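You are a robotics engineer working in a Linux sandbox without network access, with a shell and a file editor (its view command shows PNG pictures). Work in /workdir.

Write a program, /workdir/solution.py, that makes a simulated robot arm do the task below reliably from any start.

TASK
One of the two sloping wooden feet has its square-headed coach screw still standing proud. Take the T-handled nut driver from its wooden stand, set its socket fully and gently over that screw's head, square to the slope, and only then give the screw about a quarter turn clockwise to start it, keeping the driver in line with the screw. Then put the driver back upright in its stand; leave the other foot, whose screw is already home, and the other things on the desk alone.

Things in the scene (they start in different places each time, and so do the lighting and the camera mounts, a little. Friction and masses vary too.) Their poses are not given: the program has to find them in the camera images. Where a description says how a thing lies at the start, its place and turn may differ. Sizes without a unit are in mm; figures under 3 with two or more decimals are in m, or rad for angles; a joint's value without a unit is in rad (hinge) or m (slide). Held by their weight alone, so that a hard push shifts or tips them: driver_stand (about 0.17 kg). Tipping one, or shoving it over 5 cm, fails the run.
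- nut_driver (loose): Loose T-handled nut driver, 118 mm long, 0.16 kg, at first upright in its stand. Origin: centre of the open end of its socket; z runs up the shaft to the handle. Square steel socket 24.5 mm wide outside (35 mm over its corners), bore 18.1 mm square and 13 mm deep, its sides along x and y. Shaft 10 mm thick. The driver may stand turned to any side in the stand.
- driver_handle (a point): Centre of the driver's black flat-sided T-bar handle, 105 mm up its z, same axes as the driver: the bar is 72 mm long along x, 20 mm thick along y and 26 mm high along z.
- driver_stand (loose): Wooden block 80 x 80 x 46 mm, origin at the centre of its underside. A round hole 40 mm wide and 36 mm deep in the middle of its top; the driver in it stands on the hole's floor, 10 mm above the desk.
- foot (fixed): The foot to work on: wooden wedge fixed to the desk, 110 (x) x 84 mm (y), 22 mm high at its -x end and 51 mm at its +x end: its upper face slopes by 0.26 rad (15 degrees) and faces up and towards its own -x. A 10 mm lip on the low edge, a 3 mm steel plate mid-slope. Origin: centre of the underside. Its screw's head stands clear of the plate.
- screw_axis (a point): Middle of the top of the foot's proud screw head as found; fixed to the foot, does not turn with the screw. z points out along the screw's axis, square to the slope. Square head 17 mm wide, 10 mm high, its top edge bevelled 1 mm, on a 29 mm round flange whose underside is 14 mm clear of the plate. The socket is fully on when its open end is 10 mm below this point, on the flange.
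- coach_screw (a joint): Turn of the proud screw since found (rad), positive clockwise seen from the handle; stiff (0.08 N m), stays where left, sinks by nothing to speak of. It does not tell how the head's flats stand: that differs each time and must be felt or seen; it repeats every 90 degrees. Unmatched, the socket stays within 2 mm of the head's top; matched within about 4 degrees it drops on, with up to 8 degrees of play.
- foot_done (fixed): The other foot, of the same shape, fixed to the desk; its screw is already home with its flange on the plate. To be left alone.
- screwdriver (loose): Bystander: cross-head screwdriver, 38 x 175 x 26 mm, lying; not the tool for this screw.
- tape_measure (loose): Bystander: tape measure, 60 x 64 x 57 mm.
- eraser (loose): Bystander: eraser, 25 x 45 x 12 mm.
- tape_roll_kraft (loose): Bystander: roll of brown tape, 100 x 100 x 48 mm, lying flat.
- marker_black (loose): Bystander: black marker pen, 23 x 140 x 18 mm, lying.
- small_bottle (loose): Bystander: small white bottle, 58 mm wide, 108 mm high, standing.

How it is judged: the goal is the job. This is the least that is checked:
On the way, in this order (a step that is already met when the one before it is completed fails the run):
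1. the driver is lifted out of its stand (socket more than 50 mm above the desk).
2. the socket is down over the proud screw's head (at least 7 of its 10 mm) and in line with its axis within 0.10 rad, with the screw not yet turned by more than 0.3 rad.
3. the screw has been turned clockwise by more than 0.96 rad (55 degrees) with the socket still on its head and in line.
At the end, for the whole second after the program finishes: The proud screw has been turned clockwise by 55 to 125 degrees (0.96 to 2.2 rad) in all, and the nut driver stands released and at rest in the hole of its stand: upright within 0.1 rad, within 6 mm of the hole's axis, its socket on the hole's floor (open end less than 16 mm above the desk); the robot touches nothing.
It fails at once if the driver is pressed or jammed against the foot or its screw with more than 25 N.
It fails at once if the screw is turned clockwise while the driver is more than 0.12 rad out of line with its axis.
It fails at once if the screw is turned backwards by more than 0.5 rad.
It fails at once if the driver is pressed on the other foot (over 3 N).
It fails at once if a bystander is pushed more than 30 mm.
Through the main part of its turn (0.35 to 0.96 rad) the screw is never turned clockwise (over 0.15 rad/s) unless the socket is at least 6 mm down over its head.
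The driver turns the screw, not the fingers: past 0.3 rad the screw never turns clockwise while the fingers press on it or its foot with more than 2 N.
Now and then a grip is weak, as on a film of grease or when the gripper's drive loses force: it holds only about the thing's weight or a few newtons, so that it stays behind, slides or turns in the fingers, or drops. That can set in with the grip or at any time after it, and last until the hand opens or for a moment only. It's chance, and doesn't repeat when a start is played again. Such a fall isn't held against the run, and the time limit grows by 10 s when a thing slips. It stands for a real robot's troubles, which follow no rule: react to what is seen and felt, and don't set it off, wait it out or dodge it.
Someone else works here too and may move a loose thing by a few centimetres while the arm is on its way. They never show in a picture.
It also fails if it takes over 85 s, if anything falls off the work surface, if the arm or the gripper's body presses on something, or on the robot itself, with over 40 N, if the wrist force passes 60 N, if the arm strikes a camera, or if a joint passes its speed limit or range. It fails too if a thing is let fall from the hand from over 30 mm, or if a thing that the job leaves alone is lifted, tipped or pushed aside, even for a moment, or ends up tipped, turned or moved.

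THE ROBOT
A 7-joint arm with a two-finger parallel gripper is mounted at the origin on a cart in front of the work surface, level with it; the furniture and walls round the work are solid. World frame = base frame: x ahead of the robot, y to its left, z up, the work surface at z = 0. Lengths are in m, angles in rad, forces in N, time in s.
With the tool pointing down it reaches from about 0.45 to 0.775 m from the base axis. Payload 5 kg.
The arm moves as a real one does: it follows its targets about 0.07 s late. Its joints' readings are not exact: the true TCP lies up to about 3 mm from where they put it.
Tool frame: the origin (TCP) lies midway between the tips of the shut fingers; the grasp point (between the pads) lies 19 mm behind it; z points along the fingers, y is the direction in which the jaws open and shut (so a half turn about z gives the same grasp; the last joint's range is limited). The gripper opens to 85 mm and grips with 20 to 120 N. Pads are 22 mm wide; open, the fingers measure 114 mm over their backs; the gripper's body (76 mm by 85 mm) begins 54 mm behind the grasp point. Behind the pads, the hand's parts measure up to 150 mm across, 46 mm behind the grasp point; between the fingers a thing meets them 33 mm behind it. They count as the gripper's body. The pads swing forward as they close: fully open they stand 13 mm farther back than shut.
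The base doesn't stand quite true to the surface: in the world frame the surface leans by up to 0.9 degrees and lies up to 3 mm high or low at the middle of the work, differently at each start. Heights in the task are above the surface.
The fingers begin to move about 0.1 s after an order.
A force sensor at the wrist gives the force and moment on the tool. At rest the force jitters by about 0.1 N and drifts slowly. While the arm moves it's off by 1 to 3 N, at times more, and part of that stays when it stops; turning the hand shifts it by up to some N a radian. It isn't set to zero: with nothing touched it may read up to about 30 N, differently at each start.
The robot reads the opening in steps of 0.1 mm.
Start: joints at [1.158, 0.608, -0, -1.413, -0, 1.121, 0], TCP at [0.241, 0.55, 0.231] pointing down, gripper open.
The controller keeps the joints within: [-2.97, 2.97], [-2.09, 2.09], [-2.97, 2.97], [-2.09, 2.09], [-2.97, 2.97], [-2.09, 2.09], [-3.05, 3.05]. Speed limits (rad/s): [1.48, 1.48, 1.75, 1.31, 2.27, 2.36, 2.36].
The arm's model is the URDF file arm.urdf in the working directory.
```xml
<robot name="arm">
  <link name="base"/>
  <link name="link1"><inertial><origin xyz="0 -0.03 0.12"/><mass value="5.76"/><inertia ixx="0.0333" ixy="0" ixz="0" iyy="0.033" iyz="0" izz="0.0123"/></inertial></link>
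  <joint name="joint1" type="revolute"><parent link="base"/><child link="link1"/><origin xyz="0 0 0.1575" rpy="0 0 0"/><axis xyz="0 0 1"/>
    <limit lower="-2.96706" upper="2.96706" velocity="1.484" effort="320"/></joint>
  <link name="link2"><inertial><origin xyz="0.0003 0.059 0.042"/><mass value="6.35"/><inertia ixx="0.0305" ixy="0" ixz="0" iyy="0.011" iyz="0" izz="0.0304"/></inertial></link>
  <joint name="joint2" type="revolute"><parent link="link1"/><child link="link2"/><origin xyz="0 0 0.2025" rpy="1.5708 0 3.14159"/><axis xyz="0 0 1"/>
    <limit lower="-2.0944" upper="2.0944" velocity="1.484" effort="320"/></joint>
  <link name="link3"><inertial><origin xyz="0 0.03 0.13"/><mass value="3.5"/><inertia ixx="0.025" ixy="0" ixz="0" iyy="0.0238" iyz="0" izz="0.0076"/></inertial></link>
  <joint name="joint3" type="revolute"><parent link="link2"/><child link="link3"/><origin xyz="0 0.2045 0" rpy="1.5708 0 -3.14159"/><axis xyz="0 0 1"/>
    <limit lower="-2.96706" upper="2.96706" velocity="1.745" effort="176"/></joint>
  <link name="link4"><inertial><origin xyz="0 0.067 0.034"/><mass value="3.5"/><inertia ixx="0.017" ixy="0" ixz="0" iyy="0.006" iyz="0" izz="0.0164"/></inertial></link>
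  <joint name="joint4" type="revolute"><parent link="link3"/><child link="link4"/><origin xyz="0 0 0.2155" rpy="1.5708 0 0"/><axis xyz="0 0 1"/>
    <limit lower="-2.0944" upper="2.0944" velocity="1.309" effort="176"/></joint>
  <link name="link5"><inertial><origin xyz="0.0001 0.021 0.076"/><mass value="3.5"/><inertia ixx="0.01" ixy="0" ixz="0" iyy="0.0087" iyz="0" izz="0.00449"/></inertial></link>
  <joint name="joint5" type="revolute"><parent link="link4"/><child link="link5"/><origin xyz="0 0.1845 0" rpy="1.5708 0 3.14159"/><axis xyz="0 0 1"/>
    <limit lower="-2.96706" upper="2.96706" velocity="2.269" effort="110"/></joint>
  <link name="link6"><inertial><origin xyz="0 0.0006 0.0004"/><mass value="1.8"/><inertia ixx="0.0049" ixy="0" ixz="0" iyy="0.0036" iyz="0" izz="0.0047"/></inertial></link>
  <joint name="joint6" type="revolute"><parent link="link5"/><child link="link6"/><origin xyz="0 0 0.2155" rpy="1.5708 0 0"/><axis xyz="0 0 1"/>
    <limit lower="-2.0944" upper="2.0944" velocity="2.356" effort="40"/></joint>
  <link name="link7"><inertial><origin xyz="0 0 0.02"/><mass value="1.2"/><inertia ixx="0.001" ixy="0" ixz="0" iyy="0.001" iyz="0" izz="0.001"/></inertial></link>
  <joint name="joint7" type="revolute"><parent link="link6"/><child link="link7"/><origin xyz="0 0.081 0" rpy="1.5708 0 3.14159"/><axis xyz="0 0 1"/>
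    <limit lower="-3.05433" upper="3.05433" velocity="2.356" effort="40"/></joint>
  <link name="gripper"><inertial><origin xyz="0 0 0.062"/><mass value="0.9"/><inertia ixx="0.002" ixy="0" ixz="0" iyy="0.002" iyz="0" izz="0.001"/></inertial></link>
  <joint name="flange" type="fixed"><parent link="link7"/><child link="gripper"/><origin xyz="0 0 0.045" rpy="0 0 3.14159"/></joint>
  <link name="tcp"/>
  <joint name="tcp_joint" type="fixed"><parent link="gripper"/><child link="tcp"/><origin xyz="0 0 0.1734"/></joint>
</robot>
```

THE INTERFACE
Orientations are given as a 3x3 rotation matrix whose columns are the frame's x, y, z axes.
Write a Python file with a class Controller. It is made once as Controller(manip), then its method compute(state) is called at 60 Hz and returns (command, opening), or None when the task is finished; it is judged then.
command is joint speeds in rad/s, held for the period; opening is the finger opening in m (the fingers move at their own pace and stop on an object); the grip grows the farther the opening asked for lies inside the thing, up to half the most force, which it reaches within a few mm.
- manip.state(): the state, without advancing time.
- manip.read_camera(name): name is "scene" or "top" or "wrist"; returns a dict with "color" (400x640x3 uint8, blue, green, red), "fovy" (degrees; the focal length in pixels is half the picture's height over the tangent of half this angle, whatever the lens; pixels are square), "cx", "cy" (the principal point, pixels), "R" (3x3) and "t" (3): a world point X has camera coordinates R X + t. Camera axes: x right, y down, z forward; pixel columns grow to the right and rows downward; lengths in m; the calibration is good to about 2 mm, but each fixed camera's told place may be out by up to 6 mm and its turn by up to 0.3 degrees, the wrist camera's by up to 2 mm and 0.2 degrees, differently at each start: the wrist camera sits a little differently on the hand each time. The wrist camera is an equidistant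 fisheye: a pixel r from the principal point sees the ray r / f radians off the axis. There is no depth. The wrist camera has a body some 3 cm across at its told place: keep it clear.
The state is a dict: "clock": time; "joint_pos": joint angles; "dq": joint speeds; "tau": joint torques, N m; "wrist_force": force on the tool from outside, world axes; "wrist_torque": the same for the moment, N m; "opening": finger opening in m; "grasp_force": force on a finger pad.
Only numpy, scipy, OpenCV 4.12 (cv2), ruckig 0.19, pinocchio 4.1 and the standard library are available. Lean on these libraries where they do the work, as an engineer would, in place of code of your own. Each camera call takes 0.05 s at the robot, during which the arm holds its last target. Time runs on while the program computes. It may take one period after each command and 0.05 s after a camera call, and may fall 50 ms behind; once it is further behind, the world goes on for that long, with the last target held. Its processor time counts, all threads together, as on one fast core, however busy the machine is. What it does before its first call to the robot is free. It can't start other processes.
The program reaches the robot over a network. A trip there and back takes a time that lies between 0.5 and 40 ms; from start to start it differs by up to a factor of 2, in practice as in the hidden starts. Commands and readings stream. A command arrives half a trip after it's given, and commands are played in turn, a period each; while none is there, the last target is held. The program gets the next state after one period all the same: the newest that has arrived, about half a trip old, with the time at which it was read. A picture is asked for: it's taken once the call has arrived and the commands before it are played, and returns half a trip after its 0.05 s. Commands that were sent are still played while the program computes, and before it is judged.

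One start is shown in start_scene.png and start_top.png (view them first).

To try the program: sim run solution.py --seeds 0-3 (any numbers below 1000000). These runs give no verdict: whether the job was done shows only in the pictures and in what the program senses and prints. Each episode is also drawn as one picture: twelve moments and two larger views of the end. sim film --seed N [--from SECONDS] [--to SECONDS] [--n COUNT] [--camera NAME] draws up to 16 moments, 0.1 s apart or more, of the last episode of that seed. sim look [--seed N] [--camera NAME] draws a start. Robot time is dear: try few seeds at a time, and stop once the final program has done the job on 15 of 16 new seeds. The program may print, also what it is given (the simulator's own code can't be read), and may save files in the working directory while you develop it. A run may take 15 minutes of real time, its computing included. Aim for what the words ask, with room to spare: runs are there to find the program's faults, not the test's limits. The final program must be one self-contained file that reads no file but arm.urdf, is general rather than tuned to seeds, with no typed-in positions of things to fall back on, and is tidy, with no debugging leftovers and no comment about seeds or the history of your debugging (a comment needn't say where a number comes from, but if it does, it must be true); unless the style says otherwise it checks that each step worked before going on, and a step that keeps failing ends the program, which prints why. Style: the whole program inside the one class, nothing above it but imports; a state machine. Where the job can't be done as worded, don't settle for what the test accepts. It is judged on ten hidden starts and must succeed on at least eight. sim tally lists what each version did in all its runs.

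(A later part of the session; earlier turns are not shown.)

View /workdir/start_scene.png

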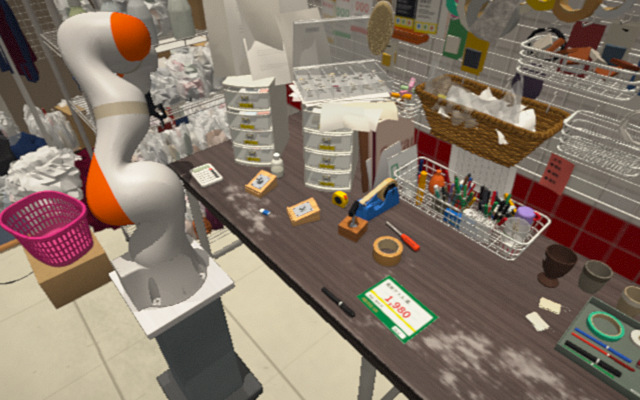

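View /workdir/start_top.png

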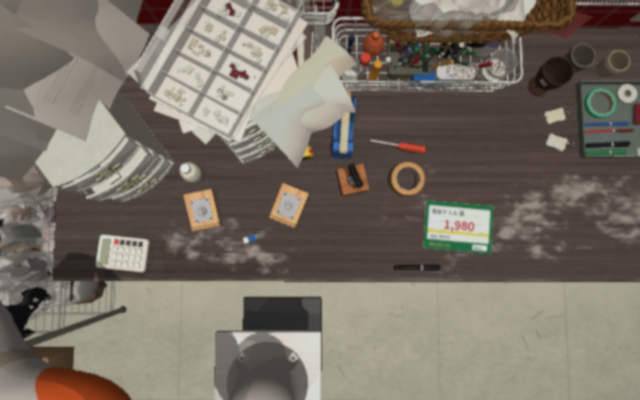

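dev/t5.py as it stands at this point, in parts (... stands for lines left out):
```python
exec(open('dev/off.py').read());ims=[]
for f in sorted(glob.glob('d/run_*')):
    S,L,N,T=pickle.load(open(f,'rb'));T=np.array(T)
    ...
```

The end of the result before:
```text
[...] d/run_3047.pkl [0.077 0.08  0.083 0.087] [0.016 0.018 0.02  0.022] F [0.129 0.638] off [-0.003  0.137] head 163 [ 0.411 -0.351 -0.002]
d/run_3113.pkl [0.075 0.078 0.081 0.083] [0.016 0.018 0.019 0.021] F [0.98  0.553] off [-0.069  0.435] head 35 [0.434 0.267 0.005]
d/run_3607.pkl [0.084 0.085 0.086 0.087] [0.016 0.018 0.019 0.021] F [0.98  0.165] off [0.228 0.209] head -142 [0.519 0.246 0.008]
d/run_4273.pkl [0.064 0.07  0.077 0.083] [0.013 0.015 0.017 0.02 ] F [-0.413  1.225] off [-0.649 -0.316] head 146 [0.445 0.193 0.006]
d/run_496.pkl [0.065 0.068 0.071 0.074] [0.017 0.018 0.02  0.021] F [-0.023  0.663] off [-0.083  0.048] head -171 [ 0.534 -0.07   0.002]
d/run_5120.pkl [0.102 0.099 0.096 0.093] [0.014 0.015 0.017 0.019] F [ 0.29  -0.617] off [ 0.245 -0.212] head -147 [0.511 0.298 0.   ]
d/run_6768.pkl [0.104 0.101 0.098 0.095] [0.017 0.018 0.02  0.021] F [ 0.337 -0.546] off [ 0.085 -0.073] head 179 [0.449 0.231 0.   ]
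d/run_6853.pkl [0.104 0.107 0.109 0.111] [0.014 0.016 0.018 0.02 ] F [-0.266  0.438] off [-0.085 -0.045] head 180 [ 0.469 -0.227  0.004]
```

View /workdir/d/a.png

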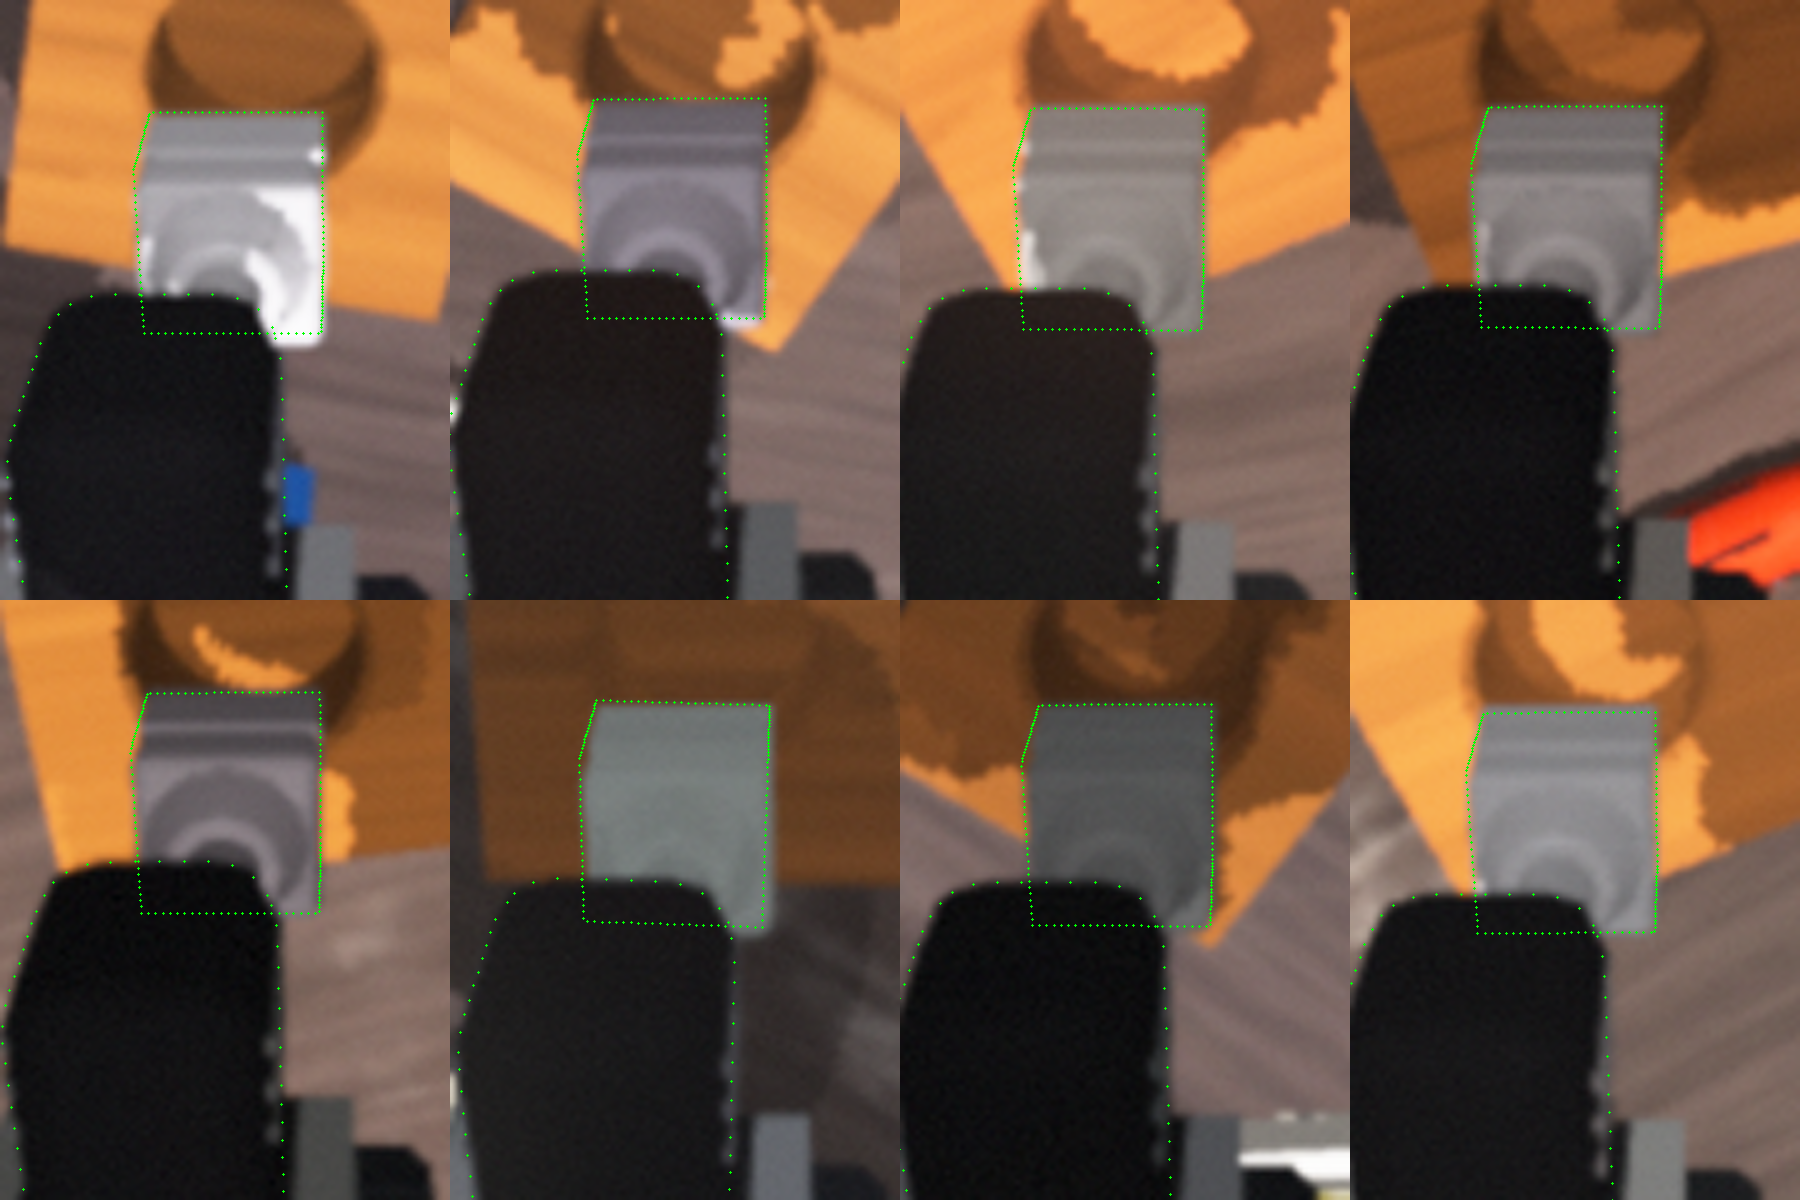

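```bash
cd /workdir; cp solution.py dev/v1.py; python - <<'E'
s=open('solution.py').read()
tail=s[s.index('    def head_scores('):]
head='''import itertools
from types import SimpleNamespace

import cv2
import numpy as np
import pinocchio as pin
import ruckig
from scipy.optimize import least_squares


class Controller:
    """Starts the proud coach screw with the T-handled nut driver and puts the driver back.

    A state machine: each state is a generator that yields one joint target per control period
    and returns the name of the next state. Without trouble the order is

        survey, inspect_feet, view_stand, check_stand, grasp, lift, line_up, seat, turn,
        withdraw, carry_back, set_down, check_stand

    A driver that slips is gripped anew in the stand, or on the screw (regrip). One that has fallen
    is looked for (search), taken by its shaft and stood in the stand again.

    Frames: `foot` lies on top of the plate with z along the screw, `head` is the top of the screw
    in it with x square to a flat as found, and `grip` is the driver's pose in the tool frame.
    """

    PERIOD = 1 / 60
    JOINT_RANGE = np.array([2.95, 2.07, 2.95, 2.085, 2.95, 2.07, 3.03])
    JOINT_SPEED = np.array([1.48, 1.48, 1.75, 1.31, 2.27, 2.36, 2.36])
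    WIDE, AJAR = 0.085, 0.050
    PAD_DEPTH, FLANGE_DEPTH, WRIST_DEPTH = 0.019, 0.1734, 0.2994  # behind the TCP

    SLOPE = np.radians(15)
    PLATE_HEIGHT = 0.0396
    PROUD_TOP, HOME_TOP, HEAD_HEIGHT = 0.026, 0.012, 0.010
    STAND_HEIGHT, HOLE_FLOOR = 0.046, 0.010

    # The hand swings round only where a x + b y < c for each row (a, b, c), which keeps it off
    # the drawer towers at the back of the desk.
    CLEAR_ZONE = np.array([[1.0, 0.0, 0.51], [0.8, 0.6, 0.55]])
    CARRY_HEIGHT = 0.128  # of the socket above the desk; clears the bottle
    HIGH, HOVER = 0.065, 0.015  # of the socket above the screw
    STAND_OFF = 0.045  # of the hand before a grasp and after a release

    QUARTER = np.pi / 2
    PLAY = np.radians(4)
    ENOUGH_TURN = np.radians(76)

    def __init__(self, manip):
        cv2.setNumThreads(1)
        self.manip = manip
        self.arm = pin.buildModelFromUrdf("arm.urdf")
        self.arm_data = self.arm.createData()
        self.tcp = self.arm.getFrameId("tcp")
        self.build_shapes()

        # The hand leans along the handle, towards its camera. That shows the socket to the camera
        # and keeps the wrist far enough from the shoulder over a foot that stands near the base.
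        self.handle_hold = self.make_hold(self.pose((0, 0, 0.105), pitch=np.radians(15)), 0.020, self.driver_shape[:1])
        self.hold = self.handle_hold

        self.sensed = self.target = self.parked = self.first_view = None
        self.opening = self.WIDE
        self.mount = np.zeros(6)  # correction of the wrist camera's told pose
        self.feet = []
        self.foot = self.head = self.stand = self.driver = self.grip = None
        self.turned = 0.0
        self.angle = self.end_angle = self.offset = None  # of the socket, in the head's frame
        self.sensor_zero = None
        self.setbacks = {}

        self.states = {state.__name__: state for state in (
            self.survey, self.inspect_feet, self.view_stand, self.check_stand, self.grasp, self.lift,
            self.line_up, self.seat, self.turn, self.withdraw, self.carry_back, self.set_down,
            self.regrip, self.search)}
        self.state = "survey"
        self.running = self.survey()

    def compute(self, state):
        self.sensed = state
        if self.target is None:
            self.target = self.parked = np.array(state["joint_pos"])
        while self.state in self.states:
            try:
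                goal = np.clip(next(self.running), -self.JOINT_RANGE, self.JOINT_RANGE)
            except StopIteration as end:
                self.enter(end.value)
            except RuntimeError as fault:
                self.enter(self.setback(str(fault), "failed", allowed=0))
            else:
                speed = (goal - self.target) / self.PERIOD
                speed /= max(1.0, np.max(np.abs(speed) / (0.85 * self.JOINT_SPEED)))
                self.target = self.target + speed * self.PERIOD
                return speed, self.opening
        return None

    def enter(self, state):
        self.state = state
        self.say(f"-> {state}")
        if state in self.states:
            self.running = self.states[state]()

    def say(self, text):
        print(f"{self.sensed['clock']:5.1f} s  {text}")

    def setback(self, why, next_state, allowed=3):
        """Names the state to go on with after a failed check, or ends the job if it keeps failing."""
        self.setbacks[why] = self.setbacks.get(why, 0) + 1
        if self.setbacks[why] > allowed:
            self.say(f"giving up: {why}")
            return "failed"
        self.say(why)
        return next_state

    # ------------------------------------------------------------------ states

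    def survey(self):
        """Rough places of the feet and the stand, from the overhead camera."""
        self.first_view = yield from self.look("top")
        wood, grid = self.wood_map(self.first_view, self.desk_grid(self.PLATE_HEIGHT))
        feet = self.match_template(wood, grid, self.foot_template, np.pi, count=2)
        for foot, _ in feet:
            wood[np.linalg.norm(grid - foot.translation, axis=2) < 0.07] = 0
        (stand, score), = self.match_template(wood, grid, self.stand_template, self.QUARTER)
        if min(score, feet[1][1]) < 0.3:
            return self.setback("the overhead camera does not show two feet and a stand", "survey")
        self.stand = self.raised(stand, -self.PLATE_HEIGHT)
        self.feet = sorted((foot for foot, _ in feet), key=lambda foot: self.distance(foot, self.hand()))
        return "inspect_feet"

    def inspect_feet(self):
        """Finds the proud screw and how its flats stand, and calibrates the wrist camera's mount."""
        turns = np.radians(np.arange(0, 90, 0.5))
        for rough in self.feet:
            views, foot = [], None
            first_side = 1 if self.target[6] < 0.1 else -1
            for side in (first_side, 0, -first_side):
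                yield from self.travel(self.plan_view(rough.translation, 1.3 * side, 0.2 * abs(side), 0.25))
                views.append((yield from self.look()))
                foot, support = self.fit_foot(views, rough, foot)
                proud, home = (self.head_scores(views, foot, top, turns) for top in (self.PROUD_TOP, self.HOME_TOP))
                if support > 0.7 and home.max() > max(proud.max(), 0) + 0.3:
                    break
            if support > 0.7 and proud.max() > max(home.max(), 0) + 0.1:
                self.foot, self.head = foot, self.pose((0, 0, self.PROUD_TOP), yaw=turns[proud.argmax()])
                self.say(f"proud screw at {(foot * self.head).translation.round(3)}")
                return "view_stand"
        return self.setback("no foot shows a proud screw", "inspect_feet", allowed=1)

    def view_stand(self):
        """Moves the empty hand to where its camera looks down on the stand."""
        self.opening = self.WIDE
        top = self.raised(self.stand, self.STAND_HEIGHT)
        swing = np.clip(-self.target[6], -0.8, 0.8)
        yield from self.cross(self.plan_view(self.in_clear_zone(top).translation, swing, 0.0, 0.29))
        return "check_stand"

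    def check_stand(self):
        """Measures the stand and the driver in it, and decides whether the job is done."""
        view = yield from self.look()
        if not self.find_stand(view):
            return self.setback("the stand is not where it was", "view_stand")
        if not self.find_driver_in_stand(view):
            return self.setback("the driver is not in its stand", "search")
        in_stand = self.stand.inverse() * self.driver
        upright = in_stand.rotation[2, 2] > np.cos(0.07) and np.hypot(*in_stand.translation[:2]) < 0.005
        if self.turned >= self.ENOUGH_TURN:
            if upright:
                self.say(f"screw turned by {np.degrees(self.turned):.0f} degrees, driver upright in its stand")
                return "done"
            return self.setback("the driver leans in its stand", "grasp")
        return "grasp"

    def grasp(self):
        """Comes down on the driver, checking on the way that it has not been moved, and grips it."""
        lying = self.driver.rotation[2, 2] < 0.5
        look_again = "search" if lying else "view_stand"
        self.driver, self.hold, joints = self.plan_grasp(lying)
        self.opening = self.AJAR
        yield from self.cross(joints)
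        if not (yield from self.follow_driver(0.008)):
            return self.setback("the driver has been moved", look_again)
        if (yield from self.feel(self.driver * self.hold.tool, 0.06, 6.0)):
            yield from self.let_go()
            return self.setback("the fingers touched something on the way down", look_again)
        self.grip = self.hold.tool.inverse()
        if not (yield from self.follow_driver(0.004)):
            yield from self.let_go()
            return self.setback("the driver has been moved", look_again)
        yield from self.set_fingers(0.0)
        if not self.firm():
            yield from self.let_go()
            return self.setback("the grip did not take", look_again)
        return "carry_back" if lying else "lift"

    def lift(self):
        """Draws the driver out of the stand, checking that it comes along while it is still in the hole."""
        start = self.hand()
        yield from self.slide(self.raised(start, 0.018), 0.06)
        view = yield from self.look()
        if not (self.firm() and self.grip_unchanged(view, leeway=2.0)):
            if self.holding():
                yield from self.feel(start, 0.008, 1.5)
            yield from self.let_go()
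            return self.setback("the driver slipped as it was lifted", "check_stand")
        yield from self.slide(self.raised(start, self.CARRY_HEIGHT - self.HOLE_FLOOR), 0.2)
        view = yield from self.look()
        if not self.holding():
            return self.setback("the driver fell", "view_stand")
        self.measure_grip(view)
        shift, tilt = self.gap(self.grip, self.hold.tool.inverse())
        if not self.firm() or shift > 0.005 or tilt > 0.06:
            return self.setback("the driver slipped", "carry_back")
        return "carry_back" if self.turned >= self.ENOUGH_TURN else "line_up"

    def line_up(self):
        """Rehearses the turn backwards high above the screw, to learn how the force sensor's zero
        shifts with it, then brings the socket close and measures the foot once more."""
        bite = self.plan_bite()
        if bite is None:
            raise RuntimeError("the screw is out of reach")
        self.angle, self.end_angle = bite
        arc = self.angle - self.end_angle
        yield from self.cross(self.solve(self.over_screw(self.end_angle, self.HIGH)), pace=0.6)
        yield from self.wait(0.2)
        angles, wrenches = [], []
        for share in self.ramp(1.0 / arc, 3.0 / arc):
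            yield self.track(self.over_screw(self.end_angle + share * arc, self.HIGH), self.target)
            angles.append(self.socket_angle())
            wrenches.append(self.wrench())
        self.sensor_zero = np.linalg.lstsq(self.harmonics(np.array(angles)).T, np.array(wrenches), rcond=None)[0]
        for height in (self.HIGH, self.HOVER):
            yield from self.slide(self.over_screw(self.angle, height), 0.08)
            view = yield from self.look()
            if not (self.firm() and self.grip_unchanged(view)):
                return (yield from self.leave_screw("the driver slipped", view))
        foot, support = self.fit([view], self.foot_shape, self.foot, [0.002, 0.002, 0.0005, 0.001, 0.001, 0.002],
                                 (5, 3, 2), self.hidden(view, holding=True))
        if support < 0.6:
            return (yield from self.leave_screw("the foot is not where it was measured", view))
        self.foot = foot
        self.offset = np.array([0.0, 0.0, 0.003])
        yield from self.slide(self.over_screw(self.angle, self.offset[2]), 0.025)
        yield from self.tare()
        return "seat"

    def seat(self):
        """Lowers the socket under force control. While it is caught on the head, it is worked
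        round in a growing spiral and rocked about its axis."""
        caught, pressed, rock, aside = 0.0, 0, 0.0, np.zeros(2)
        for _ in range(round(11 / self.PERIOD)):
            load = yield from self.comply(self.angle + rock, 4.0, aside)
            depth = -self.offset[2]
            pressed = pressed + 1 if load[2] > 3.0 and depth > 0.008 else 0
            if pressed > 12 or depth > 0.013 or caught > 6.0 or not self.holding():
                break
            if depth < 0.008 and load[2] > 2.0 and np.hypot(*load[:2]) < 3.5:
                caught += self.PERIOD
                aside = 0.0004 * caught * np.array([np.cos(5 * caught), np.sin(5 * caught)])
                rock = min(0.07 * caught, 0.16) * np.sin(3.1 * caught)
        self.angle += rock
        self.offset[:2] += aside
        self.head = self.head * self.pose(yaw=rock)
        self.offset = self.pose(yaw=-rock).act(self.offset)
        self.angle -= rock
        view = yield from self.look()
        if not self.holding():
            return self.setback("the driver left the fingers on the screw", "regrip")
        if not (self.firm() and self.grip_unchanged(view)):
            self.measure_grip(view)
            if self.socket().translation[2] < -0.005:
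                return self.setback("the driver slipped on the screw", "regrip")
            return (yield from self.leave_screw("the driver slipped", view))
        if pressed <= 12:
            return (yield from self.leave_screw("the socket did not go on", view, allowed=1))
        self.say(f"socket on, {1000 * depth:.1f} mm deep")
        return "turn"

    def turn(self):
        """Turns the screw, leaning lightly on it and giving way to side forces, then eases back
        to the middle of the play."""
        start, seated, torques, steady = self.angle, self.offset.copy(), [], True
        arc = start - self.end_angle
        for share in self.ramp(0.6 / arc, 2.0 / arc):
            self.angle = start - share * arc
            load = yield from self.comply(self.angle, 2.5)
            torques.append(load[5])
            steady = self.firm() and np.abs(self.offset - seated).max() < 0.002 and np.linalg.norm(load[:3]) < 12
            if not steady:
                break
        far_end, ease = self.angle, min(self.PLAY, start - self.angle)
        for share in self.ramp(3.0, 20.0):
            self.angle = far_end + share * ease
            yield from self.comply(self.angle, 2.5)
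        if steady and np.median(torques) < 0.025:
            return self.setback("the screw did not resist, so it was not turned", "withdraw", allowed=1)
        self.turned += start - self.angle
        self.say(f"turned {np.degrees(self.turned):.0f} degrees against {np.median(torques):.2f} N m")
        return "withdraw" if steady else self.setback("the driver slipped on the screw", "regrip")

    def withdraw(self):
        """Draws the socket off, checking half way that the driver comes along."""
        for height in (-0.005, 0.002):
            for _ in range(round(3 / self.PERIOD)):
                yield from self.comply(self.angle, -8.0, speed=0.012)
                if self.offset[2] > height:
                    break
            else:
                raise RuntimeError("the socket is stuck on the screw")
            if height < 0:
                view = yield from self.look()
                if not (self.firm() and self.grip_unchanged(view)):
                    return self.setback("the driver slipped on the screw", "regrip")
        yield from self.slide(self.over_screw(self.angle, self.HIGH), 0.15)
        view = yield from self.look()
        if not self.holding():
            return self.setback("the driver left the fingers on the screw", "regrip")
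        if not (self.firm() and self.grip_unchanged(view)):
            return (yield from self.leave_screw("the driver slipped", view))
        return "carry_back" if self.turned >= self.ENOUGH_TURN else "line_up"

    def carry_back(self):
        """Brings the driver upright over the stand, which may have been moved meanwhile."""
        if self.hold is not self.handle_hold:
            yield from self.slide(self.raised(self.hand(), max(0.0, 0.2 - self.hand().translation[2])), 0.2)
        yield from self.cross(self.plan_return(), pace=0.6)
        view = yield from self.look()
        if not self.holding():
            return self.setback("the driver fell", "search")
        if self.hold is self.handle_hold:
            self.measure_grip(view)
        before = self.stand
        if not self.find_stand(view, holding=True):
            return self.setback("the stand is not where it was", "carry_back")
        if self.distance(before, self.stand) > 0.015:
            return self.setback("the stand has been moved", "carry_back")
        return "set_down"

    def set_down(self):
        """Lowers the driver into the hole until the floor carries it, and lets go."""
        heading = self.heading(self.stand.inverse() * self.hand() * self.grip)

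        def over_hole(height):
            return self.stand * self.pose((0, 0, height), yaw=heading) * self.grip.inverse()

        yield from self.slide(over_hole(self.STAND_HEIGHT + 0.012), 0.15)
        view = yield from self.look()
        if not self.holding():
            return self.setback("the driver fell", "view_stand")
        if self.hold is self.handle_hold and not self.grip_unchanged(view):
            self.measure_grip(view)
        before = self.stand
        if not self.find_stand(view, holding=True) or self.distance(before, self.stand) > 0.008:
            yield from self.slide(self.raised(self.hand(), 0.05), 0.15)
            return self.setback("the stand has been moved", "carry_back")
        yield from self.slide(over_hole(self.STAND_HEIGHT + 0.004), 0.04)
        for height, speed in ((self.STAND_HEIGHT - 0.004, 0.01), (self.HOLE_FLOOR + 0.005, 0.03)):
            if (yield from self.feel(over_hole(height), speed, 3.5)):
                yield from self.slide(over_hole(self.STAND_HEIGHT + 0.03), 0.05, guard=40.0)
                return self.setback("the socket caught on the stand", "carry_back")
        if not (yield from self.feel(over_hole(self.HOLE_FLOOR - 0.006), 0.006, 1.2)):
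            self.say("the floor of the hole was not felt")
        yield from self.let_go()
        return "check_stand" if self.hold is self.handle_hold else "view_stand"

    def regrip(self):
        """Grips the driver anew while its socket sits on the screw, and sets it in line again."""
        self.grip = self.hold.tool.inverse()
        self.offset = np.array([0.0, 0.0, -self.HEAD_HEIGHT])
        yield from self.set_fingers(self.AJAR)
        yield from self.feel(self.over_screw(self.angle, self.offset[2]), 0.04, 6.0)
        yield from self.set_fingers(0.0)
        view = yield from self.look()
        if not self.holding():
            yield from self.let_go()
            return self.setback("the driver fell", "search")
        leaning = [view.hand * self.grip * self.pose(pitch=pitch) for pitch in np.arange(-0.2, 0.2, 0.01)]
        driver, support = self.fit([view], self.hold.parts, self.best_guess(view, leaning, self.hold.parts),
                                   [0.0005, 0.0003, 0.0005, 0.001, 0.03, 0.001], (4, 2, 2), self.hidden(view))
        if support < 0.6 or not self.firm():
            return self.setback("the new grip on the screw did not take", "regrip", allowed=1)
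        self.grip = view.hand.inverse() * driver
        self.offset = self.socket().translation + [0, 0, 0.001]
        yield from self.slide(self.over_screw(self.angle, self.offset[2], self.offset[:2]), 0.02)
        return "seat" if self.angle - self.end_angle > 3 * self.PLAY else "withdraw"

    def search(self):
        """Finds a fallen driver by what has changed in the overhead picture, then measures it from near."""
        self.opening = self.WIDE
        yield from self.cross(self.parked)
        view = yield from self.look("top")
        grid = self.desk_grid(0.015)
        before, now = (self.plan(seen, seen.looks["dark"][0], grid) for seen in (self.first_view, view))
        change = np.clip((np.abs(now - before - np.median(now - before)) - 0.03) / 0.08, 0, 1)
        (rough, score), = self.match_template(change, grid, self.driver_template, 2 * np.pi)
        if score < 0.25:
            return self.setback("the driver does not show on the desk", "view_stand", allowed=1)
        yield from self.cross(self.plan_view(self.in_clear_zone(rough).translation, 0.0, 0.0, 0.29))
        view = yield from self.look()
        flat = self.on_desk(rough) * self.pose((-0.06, 0, 0.0122), roll=self.QUARTER) * self.pose(pitch=self.QUARTER)
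        guesses = [self.pose((x, y, 0)) * flat * self.pose(roll=0.02, pitch=turn)
                   for x in (-0.008, 0, 0.008) for y in (-0.008, 0, 0.008) for turn in (-0.12, 0, 0.12)]
        self.driver, support = self.fit([view], self.driver_shape, self.best_guess(view, guesses, self.driver_shape, 6),
                                        [0.008, 0.001, 0.008, 0.02, 0.1, 0.03], (12, 6, 3, 2), self.hidden(view))
        if support < 0.45:
            return self.setback("the fallen driver does not lie flat on the desk", "search", allowed=1)
        return "grasp"

    # ------------------------------------------------------------------ steps shared by states

    def follow_driver(self, limit):
        """Refines the pose of the driver before the open hand. False if it is no longer there."""
        view = yield from self.look()
        spread = [0.004, 0.004, 0.001, 0.004, 0.004, 0.04] if self.hold is self.handle_hold else [0.003, 0.001, 0.003, 0.01, 0.02, 0.01]
        driver, support = self.fit([view], self.hold.parts, self.driver, spread, (10, 5, 3, 2), self.hidden(view))
        if support < 0.45 or self.distance(driver, self.driver) > limit:
            return False
        self.driver = driver
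        return True

    def leave_screw(self, why, view, allowed=3):
        """Lifts clear of the screw after a failed check, to start again from the stand."""
        if not self.holding():
            return self.setback("the driver fell", "search")
        if not self.grip_unchanged(view):
            self.measure_grip(view)
        rise = max(0.0, self.HIGH - self.socket().translation[2])
        yield from self.slide(self.pose(rise * self.foot.rotation[:, 2]) * self.hand(), 0.05)
        return self.setback(why, "carry_back", allowed)

    def let_go(self):
        yield from self.set_fingers(self.AJAR)
        yield from self.slide(self.hand() * self.pose((0, 0, -self.STAND_OFF)), 0.12)

    # ------------------------------------------------------------------ planning

    def make_hold(self, grasp_point, width, parts):
        """A way to hold the driver: the hand comes down the z axis of a frame at the grasp point."""
        tool = grasp_point * self.pose(roll=np.pi) * self.pose((0, 0, self.PAD_DEPTH))
        return SimpleNamespace(tool=tool, width=width, parts=parts)

    def shaft_hold(self, lean):
        """For a driver that lies with its y up: across the shaft, the hand leaning towards the handle."""
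        above = self.pose((0, 0.010, 0.066), roll=-self.QUARTER + lean) * self.pose(yaw=self.QUARTER)
        return self.make_hold(self.pose((0, 0, 0.010 * np.tan(lean))) * above, 0.010, self.driver_shape)

    def intrusion(self, point):
        return np.max(self.CLEAR_ZONE[:, :2] @ point[:2] - self.CLEAR_ZONE[:, 2])

    def in_clear_zone(self, pose):
        """The pose drawn towards the base until it lies in the clear zone."""
        share = 1 / max(1.0, np.max(self.CLEAR_ZONE[:, :2] @ pose.translation[:2] / self.CLEAR_ZONE[:, 2]))
        return pin.SE3(pose.rotation, pose.translation * [share, share, 1])

    def awkwardness(self, joints):
        """Grows as the wrist nears the furniture, and a little with the way to go."""
        wrist = self.hand(joints).act(np.array([0, 0, -self.WRIST_DEPTH]))
        return max(self.intrusion(wrist), -0.03) + 0.008 * np.abs(joints - self.target).max()

    def plan_view(self, point, swing, lean, distance):
        """Joints that aim the wrist camera at a point, the hand swung from outward and leaning."""
        azimuth = np.arctan2(point[1], point[0])
        attitude = self.pose(point, yaw=azimuth + swing) * self.pose(pitch=lean) * self.pose(roll=np.pi)
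        hand = attitude * self.pose((-0.035, -0.008, 0.143 - distance))
        for outward in np.arange(0, 0.16, 0.01):
            joints = self.solve(self.pose(outward * np.array([np.cos(azimuth), np.sin(azimuth), 0])) * hand)
            if joints is not None:
                return joints
        raise RuntimeError("a viewpoint is out of reach")

    def plan_grasp(self, lying):
        """The driver's pose, a hold and the joints for the stand-off before it. A lying driver is
        taken with as much lean as there is room for, since the hand must tip over by the rest."""
        if lying:
            options = [(self.driver, self.shaft_hold(lean), -0.12 * lean) for lean in np.radians([30, 20, 12, 5])]
        else:
            options = [(self.driver * self.pose(yaw=yaw), self.handle_hold, 0.0) for yaw in (0, np.pi)]
        plans = []
        for driver, hold, cost in options:
            hand = driver * hold.tool
            joints = self.solve(hand * self.pose((0, 0, -self.STAND_OFF)))
            if joints is not None and all(self.reach(self.raised(hand, rise), joints) is not None for rise in (0, 0.06, 0.12)):
                plans.append((cost + self.awkwardness(joints), driver, hold, joints))
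        if not plans:
            raise RuntimeError("the driver is out of reach")
        return min(plans, key=lambda plan: plan[0])[1:]

    def plan_bite(self):
        """Start and end angle of the socket for the rest of the turn, or for half a quarter turn
        if the arm cannot follow far enough in one go."""
        flats = -self.turned + self.QUARTER * np.arange(-3, 5)
        outward = self.wrap(self.azimuth(self.foot) - self.heading(self.foot * self.head))
        for turn in np.arange(self.QUARTER - self.turned, np.radians(10), -np.radians(3)):
            if self.turned + turn < self.ENOUGH_TURN:
                turn = min(turn, self.QUARTER / 2)
            arc = turn + self.PLAY
            start = min(flats, key=lambda angle: abs(angle - arc / 2 - outward))
            if all(self.solve(self.over_screw(angle, height)) is not None
                   for angle in (start, start - arc) for height in (-self.HEAD_HEIGHT, 0.025, self.HIGH)):
                return start, start - arc
        return None

    def plan_return(self):
        """Joints that hold the driver upright over the stand, with the hand away from the furniture
        and, when it lies low, from the feet."""
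        plans = []
        for heading in np.arange(0, 2 * np.pi, np.pi / 10):
            low = self.stand * self.pose(yaw=heading) * self.grip.inverse()
            joints = self.solve(self.raised(low, self.CARRY_HEIGHT))
            if joints is None or any(self.reach(pose, joints) is None for pose in (low, self.raised(low, 0.06))):
                continue
            cost = self.awkwardness(joints) + self.awkwardness((joints + self.target) / 2)
            if self.hold is not self.handle_hold:
                body = self.place(low, np.outer([0.1, 0.18, 0.26], [0, 0, -1]))
                cost += sum(max(0.0, 0.14 - np.hypot(*(body - foot.translation).T[:2]).min()) for foot in self.feet)
            plans.append((cost, joints))
        if not plans:
            raise RuntimeError("the stand is out of reach")
        return min(plans, key=lambda plan: plan[0])[1]

    def over_screw(self, angle, height, aside=(0.0, 0.0)):
        """The tool's pose that puts the socket's mouth at a height above the head, in line with it."""
        return self.foot * self.head * self.pose((*aside, height), yaw=angle) * self.grip.inverse()

    # ------------------------------------------------------------------ geometry

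    @staticmethod
    def pose(position=(0, 0, 0), roll=0.0, pitch=0.0, yaw=0.0):
        return pin.SE3(pin.rpy.rpyToMatrix(roll, pitch, yaw), np.array(position, float))

    @staticmethod
    def step(change):
        return pin.SE3(pin.exp3(np.array(change[3:], float)), np.array(change[:3], float))

    @staticmethod
    def place(pose, points):
        return points @ pose.rotation.T + pose.translation

    @staticmethod
    def distance(a, b):
        return np.linalg.norm(a.translation - b.translation)

    @staticmethod
    def heading(pose):
        return np.arctan2(pose.rotation[1, 0], pose.rotation[0, 0])

    @staticmethod
    def azimuth(pose):
        return np.arctan2(pose.translation[1], pose.translation[0])

    @staticmethod
    def wrap(angle):
        return (angle + np.pi) % (2 * np.pi) - np.pi

    def gap(self, a, b):
        return self.distance(a, b), np.linalg.norm(pin.log3(a.rotation.T @ b.rotation))

    def raised(self, pose, height):
        return self.pose((0, 0, height)) * pose

    def on_desk(self, pose):
        """A pose's place and heading laid on the desk, whose plane is known from the foot."""
        desk = self.foot * self.pose(pitch=self.SLOPE) * self.pose((0, 0, -self.PLATE_HEIGHT))
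        x, y, _ = desk.actInv(pose.translation)
        return desk * self.pose((x, y, 0), yaw=self.heading(pose) - self.heading(desk))

    # ------------------------------------------------------------------ arm and fingers

    def hand(self, joints=None):
        pin.framesForwardKinematics(self.arm, self.arm_data, self.target if joints is None else joints)
        return self.arm_data.oMf[self.tcp].copy()

    def track(self, pose, joints):
        """Inverse kinematics from a nearby start, with the elbow's swivel (joint 3) kept."""
        joints = joints.copy()
        for _ in range(30):
            now = self.hand(joints)
            error = np.r_[pose.translation - now.translation, pin.log3(pose.rotation @ now.rotation.T)]
            if np.abs(error).max() < 1e-6:
                break
            jacobian = pin.computeFrameJacobian(self.arm, self.arm_data, joints, self.tcp, pin.LOCAL_WORLD_ALIGNED)
            jacobian[:, 2] = 0
            change = jacobian.T @ np.linalg.solve(jacobian @ jacobian.T + 1e-6 * np.eye(6), error)
            joints += change / max(1.0, np.abs(change).max() / 0.4)
        return joints

    def reach(self, pose, start, wrap=False):
        """Elbow-up joints for a pose with some range to spare, or None."""
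        joints = self.track(pose, start)
        joints = self.wrap(joints) if wrap else joints
        spare = np.array([0.05, 0.05, 0.05, 0.008, 0.05, 0.05, 0.1])
        within = np.all(np.abs(joints) < self.JOINT_RANGE - spare) and joints[3] < -0.3 and joints[5] > 0.2
        return joints if within and max(self.gap(self.hand(joints), pose)) < 1e-4 else None

    def solve(self, pose):
        """Joints for a pose, or None. The elbow swivels only if the last joint needs it."""
        azimuth = self.azimuth(pose)
        roll = self.wrap(azimuth - self.heading(pose * self.pose(yaw=self.QUARTER)) - self.QUARTER)
        for swivel in (0.0, 0.5, -0.5):
            joints = self.reach(pose, np.array([azimuth, 0.5, swivel, -1.7, 0, 0.9, roll]), wrap=True)
            if joints is not None:
                return joints
        return None

    def ramp(self, speed, acceleration):
        """Shares of a smooth move from 0 to 1, one per period."""
        wanted = ruckig.InputParameter(1)
        wanted.current_position, wanted.target_position = [0.0], [1.0]
        wanted.max_velocity, wanted.max_acceleration, wanted.max_jerk = [speed], [acceleration], [8 * acceleration]
        course = ruckig.Trajectory(1)
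        ruckig.Ruckig(1).calculate(wanted, course)
        times = np.arange(self.PERIOD, course.duration + self.PERIOD, self.PERIOD)
        return [course.at_time(min(time, course.duration))[0][0] for time in times]

    def path(self, goal, pace, speed):
        """Joint targets that take the tool to a goal on a nearly straight line, keeping off the base."""
        start = self.target
        first, last, middle = self.hand(start), self.hand(goal), self.hand((start + goal) / 2)
        halfway = (first.translation + last.translation) / 2
        nearest = min(np.hypot(*first.translation[:2]), np.hypot(*last.translation[:2]), 0.48)
        halfway[:2] *= max(1.0, nearest / np.hypot(*halfway[:2]))
        bent = np.clip(self.track(pin.SE3(middle.rotation, halfway), (start + goal) / 2), -self.JOINT_RANGE, self.JOINT_RANGE)
        bend = 4 * (bent - (start + goal) / 2)
        span = np.abs(goal - start) + np.abs(bend) + 1e-4
        length = self.distance(first, last) + 1e-4
        shares = self.ramp(min(np.min(pace * self.JOINT_SPEED / span), speed / length),
                           min(5 * pace / span.max(), 6 * speed / length, 2 * pace / length))
        return [start + share * (goal - start) + share * (1 - share) * bend for share in shares]

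    def follow(self, path, guard):
        """Plays a path. Stops and returns True if the wrist force changes by more than the guard."""
        zero = self.wrench()[:3]
        for joints in path:
            yield joints
            if np.linalg.norm(self.wrench()[:3] - zero) > guard:
                return True
        return False

    def travel(self, goal, pace=0.8, speed=1.0, guard=25.0):
        if (yield from self.follow(self.path(goal, pace, speed), guard)):
            raise RuntimeError("the hand ran into something")

    def cross(self, goal, pace=0.8):
        """A long move. At either end it passes through the clear zone, above the things on the desk."""
        if self.distance(self.hand(goal), self.hand()) > 0.04 or np.abs(goal - self.target).max() > 0.4:
            for joints in (self.target, goal):
                end = self.hand(joints)
                clear = self.raised(self.in_clear_zone(end), 0.17 - end.translation[2] if end.translation[2] < 0.13 else 0)
                waypoint = self.reach(clear, joints)
                if waypoint is None:
                    waypoint = self.reach(self.raised(end, clear.translation[2] - end.translation[2]), joints)
                if waypoint is not None and self.distance(self.hand(waypoint), end) > 0.015:
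                    yield from self.travel(waypoint, pace)
        yield from self.travel(goal, pace)

    def slide(self, pose, speed, guard=15.0):
        """A short straight move."""
        yield from self.travel(self.track(pose, self.target), 0.5, speed, guard)

    def feel(self, pose, speed, force):
        """A short straight move that ends early, returning True, on meeting the given force."""
        yield from self.wait(0.12)
        return (yield from self.follow(self.path(self.track(pose, self.target), 0.5, speed), force))

    def wait(self, time):
        for _ in range(round(time / self.PERIOD)):
            yield self.target

    def set_fingers(self, opening):
        """Orders an opening and waits until the fingers have stopped."""
        self.opening = opening
        yield from self.wait(0.25)
        for _ in range(20):
            before = self.sensed["opening"]
            yield from self.wait(0.1)
            if abs(self.sensed["opening"] - before) < 0.0003:
                break

    def holding(self):
        return -0.004 < self.sensed["opening"] - self.hold.width < 0.008

    def firm(self):
        return abs(self.sensed["opening"] - self.hold.width) < 0.0025 and self.sensed["grasp_force"] > 15

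    # ------------------------------------------------------------------ touch

    def wrench(self):
        return np.r_[self.sensed["wrist_force"], self.sensed["wrist_torque"]]

    def socket(self):
        """The socket's measured pose in the head's frame."""
        return (self.foot * self.head).inverse() * self.hand(self.sensed["joint_pos"]) * self.grip

    def socket_angle(self):
        return self.heading(self.foot.inverse() * self.hand(self.sensed["joint_pos"]) * self.grip)

    @staticmethod
    def harmonics(angle):
        return np.array([np.ones_like(angle), np.cos(angle), np.sin(angle)])

    def net_wrench(self):
        return self.wrench() - self.harmonics(self.socket_angle()) @ self.sensor_zero

    def load(self):
        """Force and moment on the driver, in the head's frame."""
        sensor = self.hand(self.sensed["joint_pos"]).act(np.array([0, 0, -self.FLANGE_DEPTH]))
        return ((self.foot * self.head).inverse() * self.pose(sensor)).act(pin.Force(self.net_wrench())).vector

    def tare(self):
        yield from self.wait(0.2)
        readings = []
        for _ in range(12):
            yield self.target
            readings.append(self.net_wrench())
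        self.sensor_zero[0] += np.mean(readings, 0)

    def comply(self, angle, press, aside=(0.0, 0.0), speed=0.005):
        """One period of admittance control: press along the screw (pull if negative), give way
        across it. Returns the load."""
        load = self.load()
        across = np.sign(load[:2]) * np.maximum(np.abs(load[:2]) - 0.5, 0)
        velocity = 0.0006 * np.r_[across, load[2] - press]
        if load[2] * np.sign(press) < 0.2 * abs(press):
            velocity[2] = -speed * np.sign(press)
        self.offset = self.offset + np.clip(velocity, -speed, speed) * self.PERIOD
        yield self.track(self.over_screw(angle, self.offset[2], self.offset[:2] + aside), self.target)
        return load

    # ------------------------------------------------------------------ finding things

    def look(self, name="wrist"):
        """Waits for the arm to stand still and takes a picture."""
        for _ in range(24):
            yield self.target
            if np.abs(self.sensed["joint_pos"] - self.target).max() < 2e-4:
                break
        return self.make_view(self.manip.read_camera(name), self.hand(self.sensed["joint_pos"]) if name == "wrist" else None)

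    def fit_foot(self, views, rough, known):
        """A foot's pose and the share of its outline that agrees. The first view also settles
        which end is the high one; further views calibrate the camera's mount too."""
        spread = [0.01, 0.01, 0.004, 0.008, 0.008, 0.1]
        if known is not None:
            return self.fit(views, self.foot_shape, known, spread, (4, 3, 2), calibrate=True)
        wood, grid = self.wood_map(views[0], self.grid(rough.translation, (0.1, 0.1), 0.003))
        (flat, _), = self.match_template(wood, grid, self.foot_template, np.pi)
        return max((self.fit(views, self.foot_shape, flat * self.pose(pitch=-self.SLOPE, yaw=yaw), spread, (12, 6, 3, 2))
                    for yaw in (0, np.pi)), key=lambda result: result[1])

    def find_stand(self, view, holding=False):
        """Searches round the stand's last place and updates it."""
        hidden = self.hidden(view, holding)
        top = self.raised(self.stand, self.STAND_HEIGHT).translation
        wood, grid = self.wood_map(view, self.grid(top, (0.12, 0.12), 0.003))
        results = [self.fit([view], self.stand_shape, self.on_desk(flat), [0.01, 0.01, 0.002, 0.003, 0.003, 0.1],
                            (16, 8, 4, 2), hidden)
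                   for flat, score in self.match_template(wood, grid, self.stand_template, self.QUARTER, 2) if score > 0.2]
        results.append(self.fit([view], self.stand_shape, self.stand, [0.005, 0.005, 0.002, 0.003, 0.003, 0.05], (10, 5, 3, 2), hidden))
        stand, support = max(results, key=lambda result: result[1])
        if support > 0.55:
            self.stand = stand
        return support > 0.55

    def find_driver_in_stand(self, view):
        """Looks for the handle above the hole, first upright and then leaning to any side."""
        handle, floor = self.driver_shape[:1], self.stand * self.pose((0, 0, self.HOLE_FLOOR))
        leans = [(lean * np.cos(side), lean * np.sin(side)) for lean in (0.15, 0.3) for side in np.arange(0, 6.2, 0.52)]
        for tilts, freedom in (([(0.0, 0.0)], 0.01), (leans, 0.15)):
            guesses = [floor * self.pose(roll=roll, pitch=pitch) * self.pose(yaw=yaw)
                       for roll, pitch in tilts for yaw in np.arange(0, np.pi, 0.12)]
            self.driver, support = self.fit([view], handle, self.best_guess(view, guesses, handle, 8),
                                            [0.003, 0.003, 0.001, freedom, freedom, 0.1], (12, 6, 3, 2), self.hidden(view))
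            if support > 0.7:
                return True
        return False

    def fit_grip(self, view, guess, parts, reaches):
        """The pads leave the held driver free only to slide between them and to swing about their axis."""
        pads = guess.inverse() * self.pose((0, 0, -self.PAD_DEPTH))
        driver, support = self.fit([view], parts, view.hand * guess, [0.002, 0.0005, 0.002, 0.002, 0.03, 0.002],
                                   reaches, self.hidden(view), about=pads)
        return view.hand.inverse() * driver, support

    def grip_unchanged(self, view, leeway=1.0):
        """Whether the handle's near end still shows where the grip says it should."""
        edge = self.match_edges(view, view.hand * self.grip, self.driver_shape[0], 6, self.hidden(view))
        end = edge.points[:, 0] > 0.032
        return end.sum() >= 8 and np.percentile(np.abs(edge.shifts[end]), 70) < 1.5 * leeway

    def measure_grip(self, view):
        """Measures the driver's pose in the hand, searching widely if it has slipped."""
        parts = self.driver_shape[:2]
        guess = self.grip
        if not self.grip_unchanged(view, leeway=2.0):
            pads = self.pose((0, 0, -self.PAD_DEPTH))
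            guesses = [view.hand * pads * self.pose((x, 0, z), pitch=pitch) * pads.inverse() * self.hold.tool.inverse()
                       for x in np.arange(-0.012, 0.013, 0.004) for z in np.arange(-0.012, 0.028, 0.004)
                       for pitch in np.arange(-0.35, 0.36, 0.07)]
            guess = view.hand.inverse() * self.best_guess(view, guesses, parts, 5)
        grip, support = self.fit_grip(view, guess, parts, (6, 4, 2, 2))
        if support > 0.4:
            self.grip = grip

    def best_guess(self, view, poses, parts, reach=3):
        """The pose whose outline meets the most edges, near ones counting more."""
        hidden = self.hidden(view)

        def score(pose):
            edges = [self.match_edges(view, pose, part, reach, hidden) for part in parts]
            return sum(np.sum(1 - 0.5 * np.abs(edge.shifts) / reach) / max(edge.sought, 30) for edge in edges)

        return max(poses, key=score)

'''
tail=tail[:tail.index('    def wood_map(')]+'''    @staticmethod
    def grid(centre, half, cell):
        """The points of a level patch."""
        x, y = (np.arange(-size, size + cell / 2, cell) for size in half)
        return np.stack(np.meshgrid(x, y, [0.0]), -1)[:, :, 0] + centre

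    def desk_grid(self, height):
        return self.grid((0.53, 0.0, height), (0.25, 0.55), 0.004)

    def plan(self, view, image, grid):
        """An image resampled on a grid of world points."""
        return self.sample(image, self.pixels(view, self.place(self.camera(view), grid)))

    def wood_map(self, view, grid):
        """A plan that is 1 where the view shows pale wood and 0 on the desk."""
        warmth = self.plan(view, view.looks["wood"][0], grid)
        return np.clip((warmth - np.percentile(warmth, 40) - 0.05) / 0.06, 0, 1), grid

'''+tail[tail.index('    def match_template('):]
tail=tail.replace("template(np.abs(x * np.cos(yaw) + y * np.sin(yaw)), np.abs","template(x * np.cos(yaw) + y * np.sin(yaw), np.abs")
tail=tail.replace("outside = np.maximum(x - 0.056, y - 0.043)\n        return np.select([(x < 0.034)","outside = np.maximum(np.abs(x) - 0.056, y - 0.043)\n        return np.select([(np.abs(x) < 0.034)")
tail=tail.replace('''np.maximum(x, y) - 0.042
        return np.select([outside < 0, outside < 0.014], [1.0, -1.0])
''','''np.maximum(np.abs(x), y) - 0.042
        return np.select([outside < 0, outside < 0.014], [1.0, -1.0])

    @staticmethod
    def driver_template(x, y):
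        """A driver lying flat, its handle towards +x."""
        outside = np.min([np.maximum(np.abs(x - middle) - half_x, y - half_y) for middle, half_x, half_y in
                          ((0.045, 0.013, 0.036), (0.0, 0.04, 0.005), (-0.049, 0.012, 0.012))], axis=0)
        return np.select([outside < 0, outside < 0.005, outside < 0.016], [1.0, 0.0, -0.4])
''')
tail=tail.replace('''        def part(corners, look, spacing, from_x=-1.0):
            return SimpleNamespace(corners=corners, look=look, spacing=spacing, from_x=from_x)''','''        def part(corners, look, spacing, from_x=-1.0, behind=None):
            corners = corners[ConvexHull(corners).vertices] if len(corners) > 100 else corners
            return SimpleNamespace(corners=corners, look=look, spacing=spacing, from_x=from_x, behind=behind)'''.replace("            corners = corners[ConvexHull(corners).vertices] if len(corners) > 100 else corners\n",""))
a=tail.index("        radius = 0.0055");b=tail.index("        self.palm")
tail=tail[:a]+'''        radius = 0.0055
        ball = np.concatenate([ring(radius * np.cos(a), 0, 0, radius * np.sin(a)) for a in np.linspace(-1.57, 1.57, 9)])
        core = box(0.036 - radius, 0.010 - radius, 0.092 + radius, 0.118 - radius)
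        rounded = (core[:, None] + ball).reshape(-1, 3)
        handle = part(rounded[ConvexHull(rounded).vertices], "dark", 0.0015)
        socket = part(np.r_[box(0.01225, 0.01225, 0.0, 0.013), box(0.0118, 0.0118, 0.013, 0.023)], "grey", 0.001, behind=handle)
        shaft = part(np.r_[ring(0.005, 0, 0, 0.023), ring(0.005, 0, 0, 0.092)], "grey", 0.002, behind=handle)
        self.driver_shape = [handle, socket, shaft]

'''+tail[b:]
a=tail.index("    def occluders(");b=tail.index("    def match_edges(")
tail=tail[:a]+'''    def cover(self, view, solids):
        """A mask of the pixels on or next to the given (pose, part) pairs."""
        mask = np.zeros(view.size, np.uint8)
        for pose, part in solids:
            loop = [np.round(self.outline(view, pose, part)[1]).astype(np.int32)]
            cv2.fillPoly(mask, loop, 255)
            cv2.polylines(mask, loop, True, 255, 5)
        return mask

    def hidden(self, view, holding=False):
        """A mask of what the hand, and the driver if held, hide in a wrist view."""
        width = self.sensed["opening"] / 2 + 0.012
        back = 0.013 * (self.sensed["opening"] / self.WIDE) ** 2
        solids = [(view.hand, self.palm)]
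        solids += [(view.hand * self.pose((0, side * width, -back)), self.finger) for side in (-1, 1)]
        if holding:
            solids += [(view.hand * self.grip, part) for part in self.driver_shape]
        return self.cover(view, solids)

'''+tail[b:]
a=tail.index("        found = at + normals");b=tail.index("    def fit(self")
tail=tail[:a]+'''        shifts = (weight @ offsets) / weight.sum(1)
        visible = np.all((at > 3) & (at < np.array(view.size[::-1]) - 4), axis=1) & (points[:, 0] > part.from_x)
        for mask in (hidden, part.behind and self.cover(view, [(pose, part.behind)])):
            if mask is not None:
                visible &= self.sample(mask, at[None])[0] == 0
        good = visible & (steady.max(1) > 0.02)
        return SimpleNamespace(points=points[good], found=(at + normals * shifts[:, None])[good], normals=normals[good],
                               shifts=shifts[good], sought=visible.sum())

'''+tail[b:]
tail=tail.replace("hidden=None, calibrate=False):","hidden=None, calibrate=False, about=None):").replace('''0.002] * 3 if calibrate else []]

''','''0.002] * 3 if calibrate else []]
        about = self.pose() if about is None else about

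''').replace("guess * self.step(change[:6]), ch","guess * about * self.step(change[:6]) * about.inverse(), ch").replace("max(sought, 20)","max(sought, 40)")
head=head.replace("from scipy.optimize import least_squares\n","from scipy.optimize import least_squares\nfrom scipy.spatial import ConvexHull\n")
head=head.replace('''        self.angle += rock
        self.offset[:2] += aside
        self.head = self.head * self.pose(yaw=rock)
        self.offset = self.pose(yaw=-rock).act(self.offset)
        self.angle -= rock
''','''        self.head = self.head * self.pose(yaw=rock)
        self.offset = self.pose(yaw=-rock).act(self.offset + np.r_[aside, 0])
''')
open('solution.py','w').write(head+tail)
E
cat > dev/t6.py <<'E'
exec(open('dev/off.py').read());ims=[];import time
rng=np.random.default_rng(0)
def sh(T):return f"{T.translation*1e3} {np.degrees(pin.log3(T.rotation))}"
for f in sorted(glob.glob('d/run_*')):
    S,L,N,T=pickle.load(open(f,'rb'));g=None;row=[]
    for c in S:
        if c['state'] not in('lift','line_up','withdraw','carry_back','set_down'):continue
        k,v=restore(c);nom=k.hold.tool.inverse()
        if c['state']=='lift':
            k.grip=nom;u=k.grip_unchanged(v,2);k.measure_grip(v);g=k.grip;print(f,u,sh(nom.inverse()*g),'old',sh(nom.inverse()*pin.SE3(c['grip'])))
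            ims.append(over(k,v,[(v.hand*g,k.driver_shape[:2])],(200,100,400,330),2,k.hidden(v)))
            pads=k.pose((0,0,-.019));x=rng.uniform(-1,1,3)*[.008,.01,.2]
            k.hold=SimpleNamespace(tool=(pads*k.pose((x[0],0,x[1]),pitch=x[2])*pads.inverse()*nom).inverse());k.grip=k.hold.tool.inverse();t0=time.time();u=k.grip_unchanged(v,2);k.measure_grip(v);print('     search',u,x,sh(g.inverse()*k.grip),round(time.time()-t0,2));continue
        def stat(G):
            e=k.match_edges(v,v.hand*G,k.driver_shape[0],6,k.hidden(v));m=e.points[:,0]>.032;return f"{m.sum()}/{np.percentile(abs(e.shifts[m]),70):.1f}" if m.any() else '-'
        pads=k.pose((0,0,-.019))
        row.append(f"{stat(g)} (z2 {stat(g*k.pose((0,0,.002)))} p2 {stat(pads*k.pose(pitch=.035)*pads.inverse()*g)})")
        if c['state'] in('carry_back',): k.grip=g;k.measure_grip(v);row.append(sh(g.inverse()*k.grip))
    print('    ',*row)
cv2.imwrite('d/a.png',grid(ims[:8],4))
E
python dev/t6.py
```

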